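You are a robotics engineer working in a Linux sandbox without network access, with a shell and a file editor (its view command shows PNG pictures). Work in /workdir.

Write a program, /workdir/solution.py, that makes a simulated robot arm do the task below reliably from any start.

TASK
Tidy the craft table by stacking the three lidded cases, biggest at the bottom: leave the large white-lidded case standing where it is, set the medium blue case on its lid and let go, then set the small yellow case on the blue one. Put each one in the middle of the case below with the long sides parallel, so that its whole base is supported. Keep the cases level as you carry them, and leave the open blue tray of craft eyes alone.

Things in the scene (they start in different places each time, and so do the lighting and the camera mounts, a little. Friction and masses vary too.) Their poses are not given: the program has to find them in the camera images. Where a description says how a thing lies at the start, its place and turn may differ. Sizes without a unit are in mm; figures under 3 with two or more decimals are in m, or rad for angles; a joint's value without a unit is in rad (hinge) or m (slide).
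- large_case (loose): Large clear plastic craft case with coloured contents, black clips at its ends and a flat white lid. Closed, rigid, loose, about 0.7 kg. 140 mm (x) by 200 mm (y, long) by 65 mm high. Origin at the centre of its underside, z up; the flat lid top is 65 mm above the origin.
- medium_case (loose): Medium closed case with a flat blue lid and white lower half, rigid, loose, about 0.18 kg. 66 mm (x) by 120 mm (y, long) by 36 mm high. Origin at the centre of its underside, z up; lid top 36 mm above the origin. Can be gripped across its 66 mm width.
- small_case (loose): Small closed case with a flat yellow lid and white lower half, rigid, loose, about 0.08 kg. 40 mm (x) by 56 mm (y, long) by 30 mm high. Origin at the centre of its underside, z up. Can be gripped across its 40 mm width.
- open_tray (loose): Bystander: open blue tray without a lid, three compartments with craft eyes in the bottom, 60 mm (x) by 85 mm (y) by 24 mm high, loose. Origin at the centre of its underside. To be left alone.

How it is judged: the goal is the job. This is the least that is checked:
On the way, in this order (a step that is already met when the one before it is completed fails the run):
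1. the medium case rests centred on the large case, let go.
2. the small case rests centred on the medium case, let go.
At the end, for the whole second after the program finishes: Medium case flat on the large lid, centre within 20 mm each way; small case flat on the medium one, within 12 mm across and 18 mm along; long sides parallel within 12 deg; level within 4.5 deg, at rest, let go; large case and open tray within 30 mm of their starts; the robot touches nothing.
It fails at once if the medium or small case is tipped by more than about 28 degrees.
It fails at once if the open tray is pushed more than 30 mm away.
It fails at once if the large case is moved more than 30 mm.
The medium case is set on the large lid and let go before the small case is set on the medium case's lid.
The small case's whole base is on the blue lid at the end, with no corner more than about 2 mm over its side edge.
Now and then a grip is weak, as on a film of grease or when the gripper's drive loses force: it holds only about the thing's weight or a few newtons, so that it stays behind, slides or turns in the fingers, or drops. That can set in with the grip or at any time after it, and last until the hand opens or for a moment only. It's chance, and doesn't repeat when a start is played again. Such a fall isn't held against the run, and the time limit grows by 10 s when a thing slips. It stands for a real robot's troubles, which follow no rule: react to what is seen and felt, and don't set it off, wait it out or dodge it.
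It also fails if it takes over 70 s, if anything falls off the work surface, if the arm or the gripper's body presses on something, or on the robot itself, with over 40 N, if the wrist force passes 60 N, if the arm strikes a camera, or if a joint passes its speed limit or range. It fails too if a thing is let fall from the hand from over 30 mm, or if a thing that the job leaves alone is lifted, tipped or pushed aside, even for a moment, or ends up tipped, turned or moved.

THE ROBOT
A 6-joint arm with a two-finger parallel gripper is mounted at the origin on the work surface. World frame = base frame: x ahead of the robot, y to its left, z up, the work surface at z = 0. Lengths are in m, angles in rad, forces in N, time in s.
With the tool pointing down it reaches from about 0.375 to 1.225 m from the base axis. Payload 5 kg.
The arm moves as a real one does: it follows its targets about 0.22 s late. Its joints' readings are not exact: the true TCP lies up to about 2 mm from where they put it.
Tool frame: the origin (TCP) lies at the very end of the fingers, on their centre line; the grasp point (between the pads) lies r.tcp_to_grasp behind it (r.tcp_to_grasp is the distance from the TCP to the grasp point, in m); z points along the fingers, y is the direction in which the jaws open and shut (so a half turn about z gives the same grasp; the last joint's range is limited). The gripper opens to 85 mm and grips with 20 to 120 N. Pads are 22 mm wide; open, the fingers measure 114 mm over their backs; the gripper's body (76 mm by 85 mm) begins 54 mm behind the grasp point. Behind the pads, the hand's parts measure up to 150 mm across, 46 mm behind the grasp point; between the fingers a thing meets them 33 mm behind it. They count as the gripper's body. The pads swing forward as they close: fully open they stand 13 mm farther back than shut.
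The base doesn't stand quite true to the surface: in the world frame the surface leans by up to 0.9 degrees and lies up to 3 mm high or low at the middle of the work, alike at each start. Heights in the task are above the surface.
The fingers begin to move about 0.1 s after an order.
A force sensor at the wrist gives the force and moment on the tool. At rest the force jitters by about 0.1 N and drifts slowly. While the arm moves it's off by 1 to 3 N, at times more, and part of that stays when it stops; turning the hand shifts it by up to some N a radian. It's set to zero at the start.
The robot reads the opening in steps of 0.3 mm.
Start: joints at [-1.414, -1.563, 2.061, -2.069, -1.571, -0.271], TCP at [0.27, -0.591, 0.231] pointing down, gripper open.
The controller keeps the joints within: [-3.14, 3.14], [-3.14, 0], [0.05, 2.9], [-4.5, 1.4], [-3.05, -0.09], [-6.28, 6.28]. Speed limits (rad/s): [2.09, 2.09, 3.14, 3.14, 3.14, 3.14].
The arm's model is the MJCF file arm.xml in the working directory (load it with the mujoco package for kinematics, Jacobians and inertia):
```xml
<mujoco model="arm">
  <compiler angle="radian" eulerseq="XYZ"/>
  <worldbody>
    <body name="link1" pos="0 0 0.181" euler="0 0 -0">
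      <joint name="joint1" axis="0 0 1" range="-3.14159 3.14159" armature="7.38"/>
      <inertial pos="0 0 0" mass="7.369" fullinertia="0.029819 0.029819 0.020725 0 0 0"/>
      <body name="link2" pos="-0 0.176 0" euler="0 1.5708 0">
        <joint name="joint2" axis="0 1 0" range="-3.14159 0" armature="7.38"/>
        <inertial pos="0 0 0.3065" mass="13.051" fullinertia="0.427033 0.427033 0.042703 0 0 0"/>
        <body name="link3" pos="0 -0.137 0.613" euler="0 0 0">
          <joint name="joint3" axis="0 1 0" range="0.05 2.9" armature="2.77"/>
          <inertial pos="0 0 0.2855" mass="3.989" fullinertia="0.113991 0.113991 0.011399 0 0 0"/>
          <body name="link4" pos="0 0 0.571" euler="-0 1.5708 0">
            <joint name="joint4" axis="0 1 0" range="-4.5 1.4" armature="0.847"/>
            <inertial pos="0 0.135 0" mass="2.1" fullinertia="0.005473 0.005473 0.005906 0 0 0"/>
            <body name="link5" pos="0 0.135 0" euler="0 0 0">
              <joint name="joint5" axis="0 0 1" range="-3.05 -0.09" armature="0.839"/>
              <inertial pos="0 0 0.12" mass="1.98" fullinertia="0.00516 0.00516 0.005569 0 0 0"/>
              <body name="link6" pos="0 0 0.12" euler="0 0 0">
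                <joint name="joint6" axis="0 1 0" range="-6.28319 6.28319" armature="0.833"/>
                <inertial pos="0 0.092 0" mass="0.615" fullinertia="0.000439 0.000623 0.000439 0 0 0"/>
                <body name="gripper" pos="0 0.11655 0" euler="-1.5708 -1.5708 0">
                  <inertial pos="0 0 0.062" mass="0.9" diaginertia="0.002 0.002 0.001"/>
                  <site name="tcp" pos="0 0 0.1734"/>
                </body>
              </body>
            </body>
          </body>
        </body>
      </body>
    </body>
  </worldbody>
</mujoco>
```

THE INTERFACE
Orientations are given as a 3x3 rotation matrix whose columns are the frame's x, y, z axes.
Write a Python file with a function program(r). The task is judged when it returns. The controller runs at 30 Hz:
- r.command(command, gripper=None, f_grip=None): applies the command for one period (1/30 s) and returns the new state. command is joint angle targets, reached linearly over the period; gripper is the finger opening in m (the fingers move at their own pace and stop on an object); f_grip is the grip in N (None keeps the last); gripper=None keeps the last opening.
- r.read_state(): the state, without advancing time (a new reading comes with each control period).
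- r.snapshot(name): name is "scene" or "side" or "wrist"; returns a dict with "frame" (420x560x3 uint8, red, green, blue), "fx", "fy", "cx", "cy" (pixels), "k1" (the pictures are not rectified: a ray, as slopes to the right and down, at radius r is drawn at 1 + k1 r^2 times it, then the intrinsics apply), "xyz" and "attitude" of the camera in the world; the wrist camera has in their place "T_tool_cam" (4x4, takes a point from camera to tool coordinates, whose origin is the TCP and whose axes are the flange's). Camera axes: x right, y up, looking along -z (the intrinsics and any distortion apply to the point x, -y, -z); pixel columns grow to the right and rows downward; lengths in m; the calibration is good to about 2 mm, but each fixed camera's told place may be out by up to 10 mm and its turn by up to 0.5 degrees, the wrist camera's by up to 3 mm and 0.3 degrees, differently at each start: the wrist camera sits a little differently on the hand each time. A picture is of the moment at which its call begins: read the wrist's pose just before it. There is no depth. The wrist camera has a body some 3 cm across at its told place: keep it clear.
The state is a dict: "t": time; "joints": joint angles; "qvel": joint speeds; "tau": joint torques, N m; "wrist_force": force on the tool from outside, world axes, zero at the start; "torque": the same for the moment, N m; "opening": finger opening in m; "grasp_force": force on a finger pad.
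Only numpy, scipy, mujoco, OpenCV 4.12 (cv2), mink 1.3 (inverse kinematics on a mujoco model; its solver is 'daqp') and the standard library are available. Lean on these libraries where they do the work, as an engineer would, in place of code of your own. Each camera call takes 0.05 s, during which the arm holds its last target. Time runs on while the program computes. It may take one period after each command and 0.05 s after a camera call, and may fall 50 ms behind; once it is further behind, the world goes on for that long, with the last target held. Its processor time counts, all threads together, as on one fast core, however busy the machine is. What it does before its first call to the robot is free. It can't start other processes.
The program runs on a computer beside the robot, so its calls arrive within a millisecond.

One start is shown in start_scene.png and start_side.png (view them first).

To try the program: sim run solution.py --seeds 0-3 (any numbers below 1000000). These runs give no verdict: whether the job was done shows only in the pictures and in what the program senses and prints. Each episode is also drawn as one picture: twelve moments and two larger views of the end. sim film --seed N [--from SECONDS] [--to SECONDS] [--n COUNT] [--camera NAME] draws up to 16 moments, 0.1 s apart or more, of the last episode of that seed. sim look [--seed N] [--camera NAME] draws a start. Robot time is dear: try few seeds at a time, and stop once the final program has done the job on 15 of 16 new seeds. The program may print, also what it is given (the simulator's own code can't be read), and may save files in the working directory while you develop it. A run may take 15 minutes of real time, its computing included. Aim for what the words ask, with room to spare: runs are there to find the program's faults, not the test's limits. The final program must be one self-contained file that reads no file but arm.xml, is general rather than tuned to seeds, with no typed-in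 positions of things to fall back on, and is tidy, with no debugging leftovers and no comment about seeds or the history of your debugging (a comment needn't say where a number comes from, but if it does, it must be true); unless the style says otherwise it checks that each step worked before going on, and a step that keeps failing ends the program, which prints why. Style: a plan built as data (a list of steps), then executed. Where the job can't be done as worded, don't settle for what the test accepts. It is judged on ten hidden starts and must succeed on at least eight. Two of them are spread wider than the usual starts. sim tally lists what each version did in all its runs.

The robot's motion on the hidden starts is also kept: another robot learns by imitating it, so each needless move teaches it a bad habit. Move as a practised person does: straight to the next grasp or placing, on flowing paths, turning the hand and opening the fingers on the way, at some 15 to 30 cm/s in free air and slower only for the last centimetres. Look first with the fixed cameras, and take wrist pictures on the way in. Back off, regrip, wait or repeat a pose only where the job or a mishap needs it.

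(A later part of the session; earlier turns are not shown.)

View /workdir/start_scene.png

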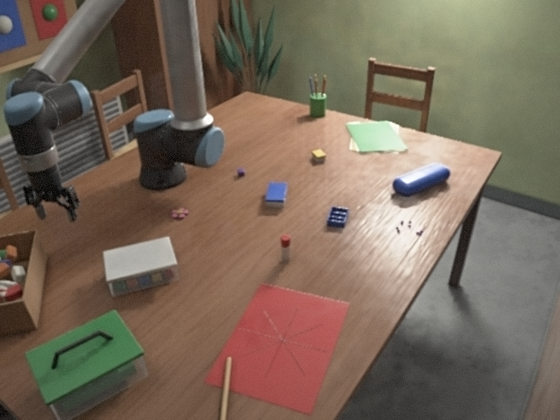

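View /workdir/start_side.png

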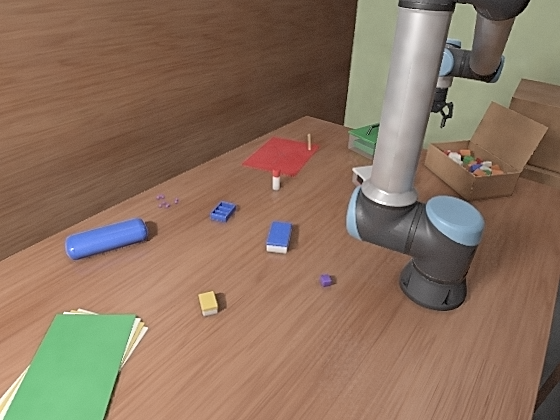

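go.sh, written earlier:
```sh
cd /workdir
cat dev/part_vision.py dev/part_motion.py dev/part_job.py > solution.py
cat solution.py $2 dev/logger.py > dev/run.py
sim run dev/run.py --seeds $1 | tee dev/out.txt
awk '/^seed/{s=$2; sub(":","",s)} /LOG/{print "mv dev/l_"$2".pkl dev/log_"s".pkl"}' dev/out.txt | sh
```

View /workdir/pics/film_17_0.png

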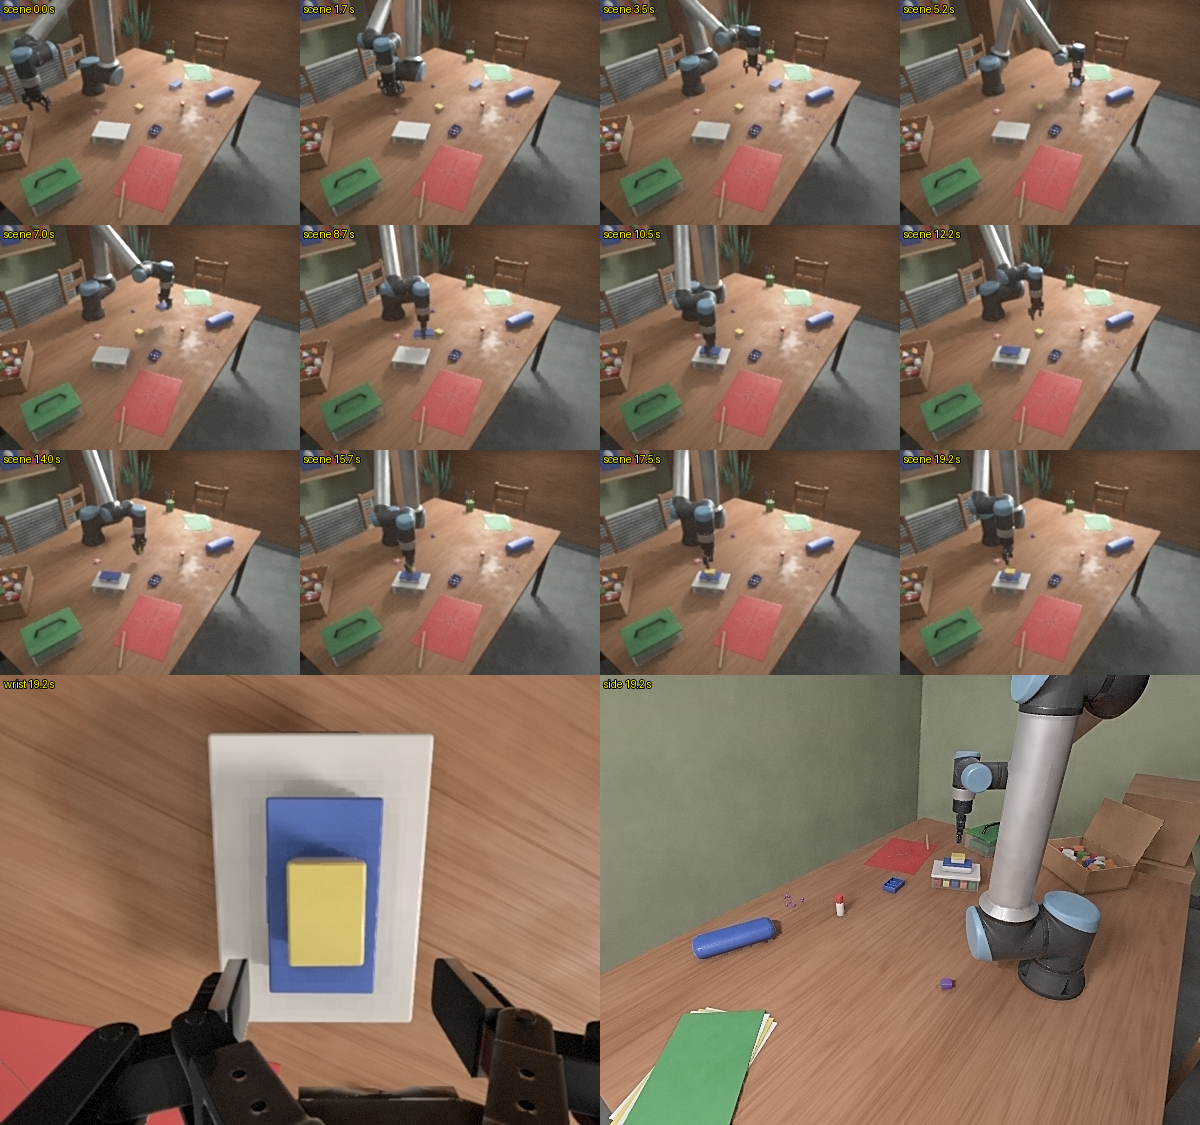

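```bash
cd /workdir; python3 - <<'E'
import re
s=open('dev/part_vision.py').read()
def rep(a,b):
    global s
    assert a in s,a
    s=s.replace(a,b)
rep('''skirt: float  # how far the lid's colour runs down the sides''','''skirt: float  # how far the lid's colour runs down the sides; 0 if it has no clear end''')
rep("0.065, 0.005)","0.065, 0.0)")
rep('''    Step("pick", MEDIUM),''','''    Step("pick", MEDIUM, onto=LARGE),''')
rep('''    Step("pick", SMALL),''','''    Step("pick", SMALL, onto=MEDIUM),''')
rep('''MAX_TRIES = 4
''','''
# The actions that take the place of a failed step, for the same case.
RECOVERY = {
    "survey": ["survey"],
    "find": ["rise", "find"],
    "pick": ["find", "pick"],
    "place": ["find", "pick", "place"],
    "withdraw": ["find", "pick", "place", "withdraw"],
}
MAX_TRIES = 4
''')
rep('''says why."""
''','''says why."""


class Stuck(Exception):
    """There is no safe way to go on; the message says why."""
''')
rep('''def is_over(pose, case, case_pose):
    along, across = np.abs(relative(pose, case_pose)[:2])
    return along < case.length / 2 and across < case.width / 2
''','''def distance_outside(points, case, pose):
    """How far points lie outside a case's footprint; negative inside it."""
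    local = (points[..., :2] - pose[:2]) @ rot_z(pose[3])[:2, :2]
    return np.max(abs(local) - (case.length / 2, case.width / 2), axis=-1)


def finger_setback(opening):
    """How far behind the TCP the fingertips stand at an opening."""
    return 0.013 * (opening / MAX_OPENING) ** 3
''')
rep("CORNERS = np","MAX_OPENING = 0.085\nCORNERS = np")
rep("shot, tool=None):","shot, tool=None, opening=None):")
a=s.index("            self._mask_fingers()"); b=s.index("    def project")
s=s[:a]+'''            self._mask_hand(tool, opening)

    def _mask_hand(self, tool, opening):
        """Blank out the palm, the pads and the finger links in a wrist picture."""
        gap, tip = opening / 2, -finger_setback(opening)
        parts = [[(0.030, -0.04, -0.098), (0.030, 0.04, -0.098), (0.030, 0.0, -0.11)],
                 [(0.012, gap, tip + 0.003), (0.012, gap + 0.016, tip + 0.003),
                  (0.012, gap, tip - 0.045), (0.012, gap + 0.02, tip - 0.045)],
                 [(0.022, gap - 0.002, tip - 0.044), (0.022, gap + 0.034, tip - 0.040),
                  (0.022, 0.003, -0.098), (0.022, 0.075, -0.09)]]
        for part in parts:
            for side in (1, -1):
                points = np.vstack([np.multiply(part, (face, side, 1)) for face in (1, -1)])
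                self._blank(self.usable, points @ tool[:3, :3].T + tool[:3, 3])

    def _blank(self, mask, points):
        return cv2.fillConvexPoly(mask, cv2.convexHull(self.project(points).astype(np.int32)), 0)

'''+s[b:]
rep('''        outline = self.project(np.vstack([top, top - (0, 0, case.height)]))
        return cv2.fillConvexPoly(self.usable.copy(), cv2.convexHull(outline.astype(np.int32)), 0)
''','''        return self._blank(self.usable.copy(), np.vstack([top, top - (0, 0, case.height)]))
''')
rep("def without(self, case, pose, margin):","def without(self, case, pose):")
rep("top = lid_corners(case, pose, margin)","top = lid_corners(case, pose, margin=0.002)")
rep("def lid_corners(case, pose, margin=0.0)","def lid_corners(case, pose, margin)")
rep("def top_down(view, centre, reach, cell, usable=None)","def top_down(view, centre, reach, cell)")
rep("view.project(grid), usable)","view.project(grid))")
rep("centre, reach, usable=None)","centre, reach)")
rep("cell, usable)","cell)")
rep("0.35 * case.length, usable)","0.35 * case.length)")
rep("centre, reach, masks)","centre, reach)")
rep("reach, mask)","reach)")
rep("for view, mask in zip(views, masks)]","for view in views]")
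rep('''def fit_lid(view, case, guess, usable=None, height_sigma=0.005, tilt_sigma=0.003):''','''@dataclass
class Fit:
    pose: np.ndarray
    tilt: float


def fit_lid(view, case, guess, usable=None, may_tilt=False, min_sides=0.9):''')
rep('''    Returns the pose and the tilt from level, or None if too little of the
    outline is found. What the visible edges leave open stays at the guess.''','''    Returns None if less than min_sides sides' worth of the outline is found.
    What the visible edges leave open stays at the guess.''')
rep("weight = np.where(facing, 0.4, 0.8)","weight = np.where(facing, 0.4 if case.skirt else 0.0, 0.8)")
rep("    sigma = np.array([0.01, 0.01, height_sigma, 0.1, tilt_sigma, tilt_sigma])","    tilt_sigma = 0.05 if may_tilt else 0.005\n    sigma = np.array([0.01, 0.01, 0.004, 0.1, tilt_sigma, tilt_sigma])")
rep("(0.2 * case.width, 0.08","(0.3 * case.width, 0.12")
rep('''        if good.sum() < per_side:''','''        good &= weight > 0
        if good.sum() < 0.75 * per_side:''')
rep("< 1.0) < per_side:","< 1.0) < min_sides * per_side:")
rep("return params[:4], np.hypot(*params[4:])","return Fit(params[:4], np.hypot(*params[4:]))")
rep('''def locate(''','''def sight(view, case, guess):
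    """Fit a free-standing lid that is known only roughly, or return None."""
    score, pose = match_lid(view, case, guess[:3], 0.05)
    return fit_lid(view, case, pose if score > 0.2 else guess, may_tilt=True, min_sides=2.5)


def locate(''')
open('dev/part_vision.py','w').write(s)

s=open('dev/part_motion.py').read()
a=s.index("def finger_setback"); b=s.index("def arch"); s=s[:a]+s[b:]
rep("MAX_OPENING = 0.085\n","")
a=s.index("    if np.linalg.norm(span * METRIC) < 0.03"); b=s.index("\n    def towards"); s=s[:a]+s[b:]
rep('''        end = max(np.interp(-settled_at, -self.lengths_left, self.times), self.clock + 0.25)
        self.corrections.append((self.clock, end, goal - self.goal))
''','''        change = goal - self.goal
        shortest = 3 * np.sqrt(np.linalg.norm(change * METRIC) / ACCELERATION)
        end = max(np.interp(-settled_at, -self.lengths_left, self.times), self.clock + shortest + PERIOD)
        self.corrections.append((self.clock, end, change))
''')
rep('''    def __init__(self, points, end_speed=0.0):
''','''    def __init__(self, points, looks=(), end_speed=0.0):
''')
rep('''    """A timed path whose goal can be corrected while it runs."""
''','''    """A timed path whose goal can be corrected while it runs.

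    looks lists the remaining path lengths at which a picture is due.
    """
''')
rep('''        self.corrections = []
''','''        self.corrections = []
        self.looks = list(looks)
''')
rep('''    def retarget(''','''    def look_due(self):
        waiting = len(self.looks)
        self.looks = [length for length in self.looks if length < self.remaining]
        return len(self.looks) < waiting

    def retarget(''')
rep('''            self.step(move.advance(rate * PERIOD))
''','''            self.step(move.advance(rate * PERIOD))

    def stop_descent(self):
        """Take back the lead that the target has over the arm, and a little more."""
        self.step(self.target + 1.5 * (self.pose()[2] - self.target[2]) * UP)

    def open(self, opening):
        """Open the fingers and wait until they are clear of what they held."""
        self.opening = opening
        clear = min(opening - 0.002, self.state["opening"] + 0.008)
        return self.wait(lambda state: state["opening"] > clear, 1.5)
''')
rep('View(shot, self.tool()), ','View(shot, self.tool(), self.state["opening"]), ')
rep('''        self.opening = MAX_OPENING
''','''        self.opening = MAX_OPENING
        self.recent_lift = deque([0.0], maxlen=15)
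''')
rep('''f_grip=GRIP_FORCE)
''','''f_grip=GRIP_FORCE)
        self.recent_lift.append(self.state["wrist_force"][2])

    def push(self):
        """The upward force on the hand over its recent level, which drifts."""
        return self.recent_lift[-1] - np.median(self.recent_lift)
''')
open('dev/part_motion.py','w').write(s)
s=open('dev/part_vision.py').read()
rep("from dataclasses import dataclass","from collections import Counter, deque\nfrom dataclasses import dataclass, replace")
open('dev/part_vision.py','w').write(s)
E
cat > dev/part_job.py <<'E'


# ---------------------------------------------------------------- the steps

WORK_CENTRE, WORK_REACH = np.array([0.55, 0.0]), 0.75   # the square in front of the arm that is searched
TIP_CLEARANCE = 0.009      # fingertips above a gripped case's underside
LOOK_HEIGHT = 0.14         # TCP above a lid that the wrist camera has yet to see
CLEARANCE = 0.05           # the hand, or the case in it, above a lid that it crosses
CONTACT_FORCE = 2.5
BUMP_FORCE = 7.0


@dataclass(frozen=True)
class Grip:
    span: float     # the case's size between the pads
    turn: float     # the hand's yaw from the case's long side
    shift: float    # the hand's distance from the case's centre, along the gripped sides
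    slack: float    # how much wider than the span the fingers open

    @property
    def opening(self):
        return min(MAX_OPENING, self.span + self.slack)

    def hand_pose(self, case, lid, near_yaw):
        depth = case.height - TIP_CLEARANCE + finger_setback(self.span)
        pose = compose(lid + (0, 0, -depth, self.turn), np.array([self.shift, 0, 0, 0]))
        pose[3] = near_yaw + wrap_half_turn(pose[3] - near_yaw)
        return pose


class Job:
    """What is known of the cases, and one method for each action in the plan."""

    def __init__(self, robot):
        self.arm = Arm(robot)
        self.lids = {}          # the latest pose of each case
        self.sighted = set()    # cases whose pose comes from the wrist camera
        self.grip = None
        self.in_hand = None     # the held case's pose, relative to the hand

    def run(self, step):
        if step.action in ("pick", "place") and self.is_seated(step.case, step.onto):
            return
        getattr(self, step.action)(step)

    # Actions

    def survey(self, step):
        """Find the three cases with the fixed cameras."""
        views = self.arm.fixed_views()
        for case in (LARGE, MEDIUM, SMALL):
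            pose = locate(views, case, self.levels(case)[:1], WORK_CENTRE, WORK_REACH)
            if pose is None:
                raise StepFailed(f"the fixed cameras do not show the {case.name}")
            self.lids[case] = pose

    def pick(self, step):
        """Reach for a case, steering by wrist pictures, and grip it."""
        arm, case = self.arm, step.case
        self.grip = grip = self.choose_grip(case)
        goal = grip.hand_pose(case, self.lids[case], arm.target[3])
        top = self.lids[case][2] + (CLEARANCE if case in self.sighted else LOOK_HEIGHT)
        top = max(top, self.highest_between(arm.target, goal) + CLEARANCE / 2)
        move = Move(arch(arm.target, goal, top, 0.04, 0.06), looks=(0.2, 0.14, 0.09))
        while not move.done:
            if move.remaining < 0.25:
                arm.opening = grip.opening
            if move.look_due():
                self.steer_to_case(move, case)
            arm.follow(move)
            if move.remaining < 0.05 and arm.push() > BUMP_FORCE:
                arm.stop_descent()
                self.rise(step)
                raise StepFailed(f"the fingers met something on the way to the {case.name}")
        self.close_on(case)

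    def place(self, step):
        """Carry the held case to the middle of a lid, lower it until it bears, and let go."""
        arm, case, onto = self.arm, step.case, step.onto
        goal = self.place_pose(case, onto, arm.target[3])
        path = arch(arm.target, goal + 0.004 * UP, goal[2] + CLEARANCE, 0.04, 0.01)
        move = Move(path, looks=(0.1, 0.045, 0.014, 0.003), end_speed=CREEP_SPEED)
        while not (move.remaining < 0.03 and arm.push() > (CONTACT_FORCE if move.done else BUMP_FORCE)):
            if arm.state["opening"] < self.grip.span - 0.005:
                arm.opening = self.grip.opening
                arm.halt(move)
                raise StepFailed(f"the {case.name} slipped out of the fingers")
            if move.look_due():
                self.steer_to_lid(move, case, onto)
            if not move.done:
                arm.follow(move)
            elif arm.target[2] > self.lids[onto][2] - 0.02:
                arm.step(arm.target - CREEP_SPEED * PERIOD * UP)
            else:
                raise Stuck(f"no lid was felt under the {case.name}, so it stays in the hand")
        self.let_go(case, onto)

    def withdraw(self, step):
        """Lift the hand clear and check the whole stack."""
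        self.lift_to(self.lids[step.case][2] + CLEARANCE)
        view, _ = self.arm.wrist_view()
        for placed in PLAN:
            if placed.action == "place":
                self.check_seated(view, placed.case, placed.onto)

    def find(self, step):
        """After a mishap, look for a case around the hand with all three cameras."""
        arm, case = self.arm, step.case
        self.sighted.discard(case)
        arm.wait(lambda state: np.abs(state["qvel"]).max() < 0.1, 0.6)
        views = arm.fixed_views()
        view, hand = arm.wrist_view()
        pose = locate(views + [view], case, self.levels(case), hand[:2], 0.25)
        if pose is None:
            raise StepFailed(f"the {case.name} is not to be seen with its lid up")
        self.lids[case] = pose
        self.note(case, sight(view, case, pose))

    def rise(self, step):
        """Lift the hand for a wider view."""
        self.lift_to(self.arm.target[2] + 0.08)

    # Parts of actions

    def lift_to(self, height):
        arm = self.arm
        if height > arm.target[2] + 0.005:
            move = Move(np.array([arm.target, arm.target + (height - arm.target[2]) * UP]))
            while not move.done:
                arm.follow(move)

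    def steer_to_case(self, move, case):
        view, _ = self.arm.wrist_view(move)
        self.note(case, sight(view, case, self.lids[case]))
        goal = self.grip.hand_pose(case, self.lids[case], move.goal[3])
        if not move.looks and case not in self.sighted:
            self.arm.halt(move)
            raise StepFailed(f"the wrist camera does not show the {case.name}")
        if np.linalg.norm((goal - move.goal) * METRIC) > max(0.012, 0.6 * (move.remaining - 0.05)):
            self.arm.halt(move)
            raise StepFailed(f"the {case.name} lies too far off to steer to")
        move.retarget(goal, settled_at=0.045)

    def close_on(self, case):
        arm, grip = self.arm, self.grip
        arm.wait(lambda state: arm.pose()[2] < arm.target[2] + 0.004, 0.5)
        arm.opening = 0.0
        firm = arm.wait(lambda state: state["grasp_force"] > 0.6 * GRIP_FORCE
                        or state["opening"] < grip.span - 0.005, 0.8)
        if not firm or abs(arm.state["opening"] - grip.span) > 0.005:
            felt = f"{1000 * arm.state['opening']:.0f} mm at {arm.state['grasp_force']:.0f} N"
            arm.open(grip.opening)
            raise StepFailed(f"no firm grip on the {case.name} ({felt})")
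        self.in_hand = relative(self.lids[case], arm.pose())

    def steer_to_lid(self, move, case, onto):
        """Measure the held case and the lid below in one picture; creep earlier when in doubt."""
        view, hand = self.arm.wrist_view(move)
        held = fit_lid(view, case, compose(hand, self.in_hand), may_tilt=True)
        if held:
            self.in_hand = relative(held.pose, hand)
            creep = 0.004 + case.length / 2 * np.sin(max(held.tilt - 0.03, 0.0))
        else:
            creep = 0.025
        self.note(onto, fit_lid(view, onto, self.lids[onto], view.without(case, compose(hand, self.in_hand))))
        if onto not in self.sighted and len(move.looks) < 2:
            creep += 0.01
        move.retarget(self.place_pose(case, onto, move.goal[3]) + creep * UP, settled_at=0.008)

    def let_go(self, case, onto):
        arm = self.arm
        self.lids[case] = compose(arm.pose(), self.in_hand)
        arm.opening = self.grip.opening
        arm.stop_descent()
        if not arm.open(self.grip.opening):
            raise Stuck("the fingers do not open")
        self.check_seated(arm.wrist_view()[0], case, onto)

    def check_seated(self, view, case, onto):
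        fit = fit_lid(view, case, self.lids[case])
        if not fit:
            raise StepFailed(f"the {case.name} is not seen lying flat on the {onto.name}")
        self.note(case, fit)
        self.note(onto, fit_lid(view, onto, self.lids[onto], view.without(case, fit.pose)))
        if not self.is_seated(case, onto):
            raise StepFailed(f"the {case.name} is not square in the middle of the {onto.name}")

    # Knowledge of the scene

    def note(self, case, fit):
        if fit:
            self.lids[case] = fit.pose
            self.sighted.add(case)

    def is_seated(self, case, onto):
        error = np.abs(relative(self.lids[case] - case.height * UP, self.lids[onto]))
        across = min(0.01, (onto.width - case.width) / 4)
        return case in self.sighted and np.all(error < (0.01, across, 0.007, np.radians(5)))

    def levels(self, case):
        """Where a case can stand: on the table, or on the lid of a bigger case."""
        bigger = [(other, lid) for other, lid in self.lids.items() if other.width > case.width]
        table = (case.height, lambda pose: all(distance_outside(pose, *below) > 0 for below in bigger))
        return [table] + [(below[1][2] + case.height, lambda pose, below=below: distance_outside(pose, *below) < 0.01)
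                          for below in bigger]

    def highest_between(self, start, goal):
        """The height of the highest lid that the hand sweeps over between two poses."""
        line = np.linspace(start, goal, 40)
        return max(lid[2] for case, lid in self.lids.items() if distance_outside(line, case, lid).min() < 0.08)

    def choose_grip(self, case):
        """Across the middle of the case, unless a neighbour leaves a finger no room."""
        sides = [(span, turn) for span, turn in ((case.width, 0.0), (case.length, np.pi / 2))
                 if span < MAX_OPENING - 0.015]
        grips = [Grip(span, turn, share * case.width, slack) for share in (0.0, 0.25, -0.25)
                 for span, turn in sides for slack in (0.026, 0.012)]
        grip = max(grips, key=lambda grip: min(self.finger_room(case, grip), 0.004))
        if case in self.sighted and self.finger_room(case, grip) < -0.004:
            raise Stuck(f"the {case.name} lies too close to another case for the fingers")
        return grip

    def finger_room(self, case, grip):
        """The least gap between the open fingers, which thicken upwards, and another case."""
        hand = grip.hand_pose(case, self.lids[case], 0.0)
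        room = np.inf
        for other, lid in self.lids.items():
            overlap = lid[2] - hand[2] - finger_setback(grip.span)
            if other is not case and overlap > 0:
                thickness = np.interp(overlap, (0.03, 0.055), (0.015, 0.033))
                half_width = np.interp(overlap, (0.03, 0.055), (0.012, 0.02))
                backs = np.array([(x, side * (grip.opening / 2 + y)) for side in (1, -1)
                                  for x in (-half_width, 0, half_width) for y in (0, thickness / 2, thickness)])
                room = min(room, distance_outside(hand[:2] + backs @ rot_z(hand[3])[:2, :2].T, other, lid).min())
        return room

    def place_pose(self, case, onto, near_yaw):
        """The hand pose that sets the held case in the middle of a lid."""
        lid = self.lids[onto] + case.height * UP
        yaw = near_yaw + wrap_half_turn(lid[3] - self.in_hand[3] - near_yaw)
        return np.r_[lid[:3] - rot_z(yaw) @ self.in_hand[:3], yaw]


def program(r):
    job, steps, failures = Job(r), list(PLAN), Counter()
    try:
        while steps:
            step = steps.pop(0)
            try:
                job.run(step)
            except StepFailed as failure:
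                failures[step] += 1
                if failures[step] == MAX_TRIES:
                    raise Stuck(f"{step.action} failed {MAX_TRIES} times: {failure}") from failure
                print(f"{step.action} failed, recovering: {failure}")
                steps[:0] = [replace(step, action=action) for action in RECOVERY[step.action]]
    except Stuck as reason:
        print(f"Stopped: {reason}")
    else:
        print("The three cases are stacked.")
E
cat >> dev/logger.py <<'E'
_note=Job.note
def note(self,case,fit):
    if VERB: print(f"  {self.arm.state['t']:.2f}",case.colour,fit and (np.round(fit.pose*[1e3,1e3,1e3,57.3],1),round(float(fit.tilt),3)), None if self.in_hand is None else np.round(self.in_hand*[1e3,1e3,1e3,57.3],1))
    _note(self,case,fit)
Job.note=note
_lg=Job.let_go
def lg(self,case,onto):
    print(f"{self.arm.state['t']:.2f} contact-expected mm",np.round(1e3*(self.arm.pose()-self.place_pose(case,onto,self.arm.target[3]))[:3],1),self.grip); _lg(self,case,onto)
Job.let_go=lg
_wd=Job.withdraw
def wd(self,step):
    try:_wd(self,step)
    finally: print('FINAL',*[np.round(relative(self.lids[a],self.lids[b])*[1e3,1e3,1e3,57.3],1) for a,b in((MEDIUM,LARGE),(SMALL,MEDIUM))])
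Job.withdraw=wd
VERB=True
E
cat dev/part_vision.py dev/part_motion.py dev/part_job.py > solution.py
cat > dev/mask.py <<'E'
import sys; sys.path[:0]=['.','dev']
from solution import *
from show import *
L=pickle.load(open(f'dev/log_{sys.argv[1]}.pkl','rb'));F=[]
for i in (2,5,9,11,13,16,17,18):
    n,s,x=L['shots'][i];v=View(x,fk(s['joints']),s['opening']);im=v.image[...,::-1].copy()
    cv2.drawContours(im,cv2.findContours(v.usable,1,1)[0],-1,(0,255,0),1);F.append(im[180:])
cv2.imwrite('dev/w.png',grid(F,3))
E
python3 dev/mask.py 0
```

View /workdir/dev/w.png

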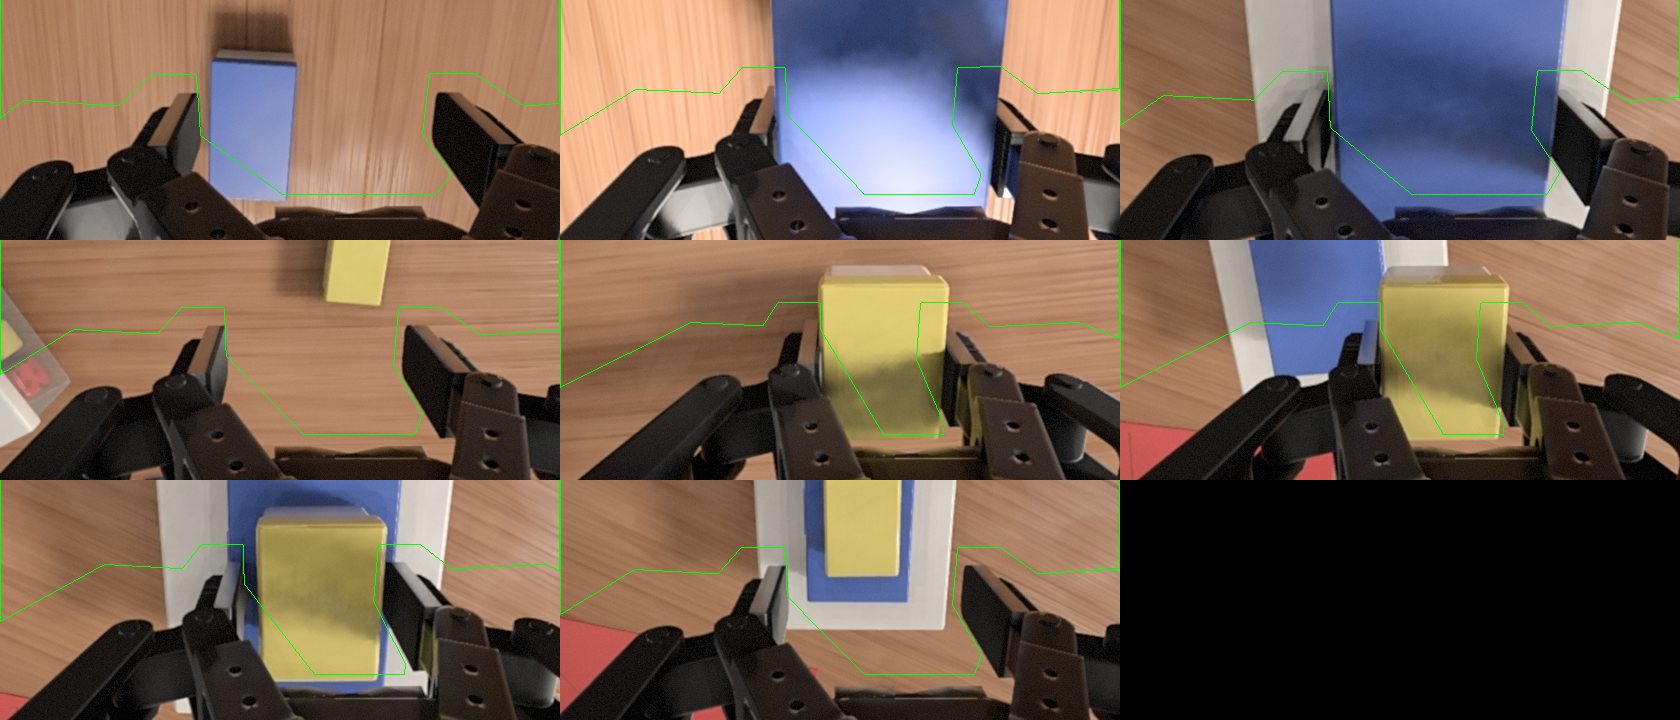

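```bash
cd /workdir; cat > dev/ed.py <<'E'
class Ed:
    def __init__(s,n): s.p=f'/workdir/dev/part_{n}.py'; s.t=open(s.p).read()
    def rep(s,a,b):
        assert a in s.t,a
        s.t=s.t.replace(a,b); open(s.p,'w').write(s.t)
    def span(s,a,b,new):
        i=s.t.index(a); j=s.t.index(b,i); s.t=s.t[:i]+new+s.t[j:]; open(s.p,'w').write(s.t)
E
PYTHONPATH=dev python3 - <<'E'
from ed import Ed
v=Ed('vision')
v.span('        """Blank out the palm','    def _blank','''        """Blank out the hand; its pads can hide a lid below, but not one between them."""
        def blank(part):
            for side in (1, -1):
                points = np.vstack([np.multiply(part, (face, side, 1)) for face in (1, -1)])
                self._blank(self.usable, points @ tool[:3, :3].T + tool[:3, 3])

        gap, tip = opening / 2, -finger_setback(opening)
        palm = [(0.027, -0.04, -0.098), (0.027, 0.04, -0.098)]
        links = [(0.018, gap + 0.002, tip - 0.046), (0.018, gap + 0.03, tip - 0.046),
                 (0.02, 0.005, -0.098), (0.02, 0.07, -0.09)]
        pad = [(0.011, gap + y, tip - z) for y in (0.0, 0.012) for z in (0.0, 0.046)]
        blank(palm)
        blank(links)
        self.usable_in_hand = self.usable.copy()
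        blank(pad)

''')
j=Ed('job')
j.rep("compose(hand, self.in_hand), may_tilt","compose(hand, self.in_hand), view.usable_in_hand, may_tilt")
j.rep("fit = fit_lid(view, case, self.lids[case])","fit = fit_lid(view, case, self.lids[case], view.usable_in_hand)")
E
sh dev/go.sh 6;  sh dev/go.sh 11; sh dev/go.sh 1; python3 dev/show.py 6
```

View /workdir/dev/w.png

```text
seed 6: ran (17.82 s, 0.14 s of it while the program computed)
  peaks (forces smoothed over 0.04 s; joint_speed as a share of its limit): {'wrist_N': 15.48, 'joint_speed': 0.27}
  printed:
      2.67 blue (array([582.9, -41.9,  36.7,   7.8]), 0.055) None
      2.89 blue (array([583.4, -43.3,  36.9,   8. ]), 0.011) None
      3.08 blue (array([583.5, -43.7,  37.4,   7.9]), 0.013) None
      5.49 white None [-0.3 -1.3 31.7 -0. ]
      5.71 white (array([ 579.3, -241.2,   63.3,  117.6]), 0.002) [-0.3 -1.3 31.8 -0.1]
      5.96 white (array([ 579.3, -241.2,   62.9,  117.3]), 0.003) [-0.3 -1.4 31.6 -0.1]
      6.17 white (array([ 579.3, -241.2,   63.1,  117.3]), 0.006) [-0.2 -1.4 31.6  0. ]
    6.86 contact-expected mm [-0.1  0.1  1. ] Grip(span=0.066, turn=0.0, shift=0.0, slack=0.026)
      7.03 blue (array([ 579.2, -241.5,   99.2,  -62.8]), 0.005) [-0.2 -1.4 31.6  0. ]
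      7.03 white (array([ 579.2, -241.3,   63.1,  117.3]), 0.006) [-0.2 -1.4 31.6  0. ]
      9.61 yellow (array([473.1, 402.7,  33.9, 100.7]), 0.12) [-0.2 -1.4 31.6  0. ]
      9.82 yellow (array([473.9, 399.9,  35.4,  99.7]), 0.093) [-0.2 -1.4 31.6  0. ]
      10.01 yellow (array([474.5, 398.1,  36.8, 100.6]), 0.095) [-0.2 -1.4 31.6  0. ]
      13.79 blue (array([ 579.6, -241.8,   96.3,  -62.8]), 0.0) [ 0.2 -1.7 20.5  1.5]
      14.01 blue (array([ 580. , -241.2,   98.4,  -62.8]), 0.001) [ 0.3 -1.7 20.3  1.5]
      14.22 blue (array([ 579.9, -241.3,   98.5,  -63.2]), 0.001) [ 0.4 -1.7 20.3  1.6]
      14.44 blue (array([ 579.7, -241.4,   98.3,  -63.2]), 0.0) [ 0.5 -1.6 20.7  1.4]
    15.32 contact-expected mm [-0.   0.  -0.2] Grip(span=0.04, turn=0.0, shift=0.0, slack=0.026)
      15.49 yellow (array([ 579.9, -241.8,  128.2,  -63.5]), 0.026) [ 0.5 -1.6 20.7  1.4]
      15.49 blue (array([ 579.4, -241.3,   99. ,  -63. ]), 0.012) [ 0.5 -1.6 20.7  1.4]
      16.48 blue (array([ 579.6, -240.9,   98.9,  -62.8]), 0.002) [ 0.5 -1.6 20.7  1.4]
      16.48 white (array([ 583.2, -247.7,   63.8,  117.2]), 0.016) [ 0.5 -1.6 20.7  1.4]
      16.48 yellow (array([ 580.5, -242.2,  126.7,  -63.8]), 0.001) [ 0.5 -1.6 20.7  1.4]
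      16.48 blue (array([ 579.6, -240.9,   98.9,  -62.8]), 0.002) [ 0.5 -1.6 20.7  1.4]
    FINAL [ 7.7  0.1 35.1  0. ] [ 1.6  0.2 27.8 -0.9]
    The three cases are stacked.
    LOG 9933cfab
seed 6 drawn, picture: /workdir/pics/film_18_6.png
1 run
seed 11: ran (14.57 s, 0.16 s of it while the program computed)
  peaks (forces smoothed over 0.04 s; joint_speed as a share of its limit): {'wrist_N': 16.3, 'joint_speed': 0.3}
  printed:
      1.82 blue (array([ 460.9, -211.8,   31.9,  148.7]), 0.076) None
      2.04 blue (array([ 460.3, -213.8,   31.6,  148.1]), 0.025) None
      2.23 blue (array([ 460.1, -214.7,   31.9,  148.2]), 0.028) None
      4.67 white None [ 0.3 -1.  32.7  0. ]
      4.89 white None [ 0.3 -1.  32.7 -0. ]
      5.11 white (array([433.9,  99.1,  64.3, 152.6]), 0.001) [ 0.2 -1.  32.8 -0. ]
      5.33 white (array([434.1,  98.3,  64. , 152.3]), 0.003) [ 0.3 -1.  32.6 -0. ]
    6.11 contact-expected mm [ 0.1 -0.   1.1] Grip(span=0.066, turn=0.0, shift=0.0, slack=0.026)
      6.31 blue (array([434.5,  98.1, 100.9, -27.5]), 0.003) [ 0.3 -1.  32.6 -0. ]
      6.31 white (array([433.9,  97.9,  64.7, 152.4]), 0.003) [ 0.3 -1.  32.6 -0. ]
      7.62 yellow (array([328.4, 274.4,  31.3,  37.7]), 0.024) [ 0.3 -1.  32.6 -0. ]
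      7.84 yellow (array([330.7, 272.9,  33.3,  37.6]), 0.019) [ 0.3 -1.  32.6 -0. ]
      8.03 yellow (array([332.9, 272.2,  38.7,  36.9]), 0.123) [ 0.3 -1.  32.6 -0. ]
      10.54 blue (array([435. ,  92.2,  98.2, -28.3]), 0.001) [-1.  -0.9 16.3 -0.5]
      10.76 blue (array([435. ,  94.1,  97.7, -28. ]), 0.001) [-3.  -1.2 15.7  0.1]
      10.97 blue (array([435.1,  96.7,  99.8, -27.8]), 0.001) [-3.6 -1.1 15.3  0.3]
      11.19 blue (array([434.6,  98. ,  99.7, -27.9]), 0.0) [-3.6 -1.2 15.2  0.6]
    12.11 contact-expected mm [-0.  -0.   0.9] Grip(span=0.04, turn=0.0, shift=0.0, slack=0.026)
      12.28 yellow (array([434.4,  97.4, 129.8, -28. ]), 0.029) [-3.6 -1.2 15.2  0.6]
      12.28 blue (array([434.2,  98.3, 100.7, -27.7]), 0.003) [-3.6 -1.2 15.2  0.6]
      13.22 blue (array([434.2,  98.1, 100.6, -27.6]), 0.001) [-3.6 -1.2 15.2  0.6]
      13.22 white (array([434. ,  97.9,  65.6, 152.3]), 0.007) [-3.6 -1.2 15.2  0.6]
      13.22 yellow (array([435.8,  97. , 130.4, -28.7]), 0.002) [-3.6 -1.2 15.2  0.6]
      13.22 blue (array([434.2,  98.1, 100.6, -27.6]), 0.001) [-3.6 -1.2 15.2  0.6]
    FINAL [-0.1 -0.3 34.9  0.1] [ 1.9 -0.3 29.8 -1.1]
    The three cases are stacked.
    LOG 413f25f8
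seed 11 drawn, picture: /workdir/pics/film_19_11.png
1 run
seed 1: ran (16.64 s, 0.16 s of it while the program computed)
  peaks (forces smoothed over 0.04 s; joint_speed as a share of its limit): {'wrist_N': 13.38, 'joint_speed': 0.43}
  printed:
      1.23 blue (array([ 483.3, -449.6,   29.8,  127.5]), 0.07) None
      1.44 blue (array([ 482. , -450.6,   30.5,  127.2]), 0.019) None
      1.62 blue (array([ 481.7, -450.8,   30.7,  127.1]), 0.014) None
      5.94 white None [ 0.1  1.5 32.   0.1]
      6.16 white (array([548.7, 339.5,  70.6,  22. ]), 0.0) [ 0.   1.5 32.   0. ]
      6.38 white (array([546.8, 338.6,  69.3,  21.9]), 0.0) [-0.1  1.5 31.8  0.1]
      6.62 white (array([547. , 338.6,  69.3,  21.8]), 0.001) [-0.   1.5 31.8  0.1]
    7.38 contact-expected mm [-0.  -0.   0.4] Grip(span=0.066, turn=0.0, shift=0.0, slack=0.026)
      7.58 blue (array([547.1, 338.4, 105. ,  21.7]), 0.0) [-0.   1.5 31.8  0.1]
      7.58 white (array([547.1, 338.6,  69.3,  21.9]), 0.0) [-0.   1.5 31.8  0.1]
      9.29 yellow (array([567.9,  25.6,  30.5,  96.6]), 0.099) [-0.   1.5 31.8  0.1]
      9.47 yellow (array([567.9,  25.4,  30.1,  96.6]), 0.09) [-0.   1.5 31.8  0.1]
      9.66 yellow (array([567.9,  25.3,  29.2,  96.9]), 0.078) [-0.   1.5 31.8  0.1]
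      12.61 blue (array([546.6, 338. , 104.9,  21.9]), 0.001) [ 0.8  1.4 22.1 -0.4]
      12.82 blue (array([547. , 338.2, 105.3,  21.8]), 0.001) [ 0.8  1.5 22.3 -0.4]
      13.04 blue (array([547.2, 338.6, 104.5,  21.7]), 0.0) [ 0.9  1.4 22.3  0.5]
      13.29 blue (array([547.2, 338.6, 104.6,  21.6]), 0.0) [ 0.9  1.5 22.7 -0.3]
    14.14 contact-expected mm [0.  0.  0.9] Grip(span=0.04, turn=0.0, shift=0.0, slack=0.026)
      14.31 yellow (array([547.7, 338.6, 134.9,  22. ]), 0.002) [ 0.9  1.5 22.7 -0.3]
      14.31 blue (array([547.2, 338.5, 104.5,  21.7]), 0.001) [ 0.9  1.5 22.7 -0.3]
      15.29 blue (array([547.1, 338.7, 104.8,  21.8]), 0.001) [ 0.9  1.5 22.7 -0.3]
      15.29 white (array([547.2, 338.8,  69.4,  21.8]), 0.006) [ 0.9  1.5 22.7 -0.3]
      15.29 yellow (array([547.9, 338.9, 134.8,  22.4]), 0.001) [ 0.9  1.5 22.7 -0.3]
      15.29 blue (array([547.1, 338.7, 104.9,  21.8]), 0.001) [ 0.9  1.5 22.7 -0.3]
    FINAL [-0.1 -0.  35.5 -0.1] [ 0.8 -0.1 29.9  0.7]
    The three cases are stacked.
    LOG bf0a8ae7
seed 1 drawn, picture: /workdir/pics/film_20_1.png
1 run
```

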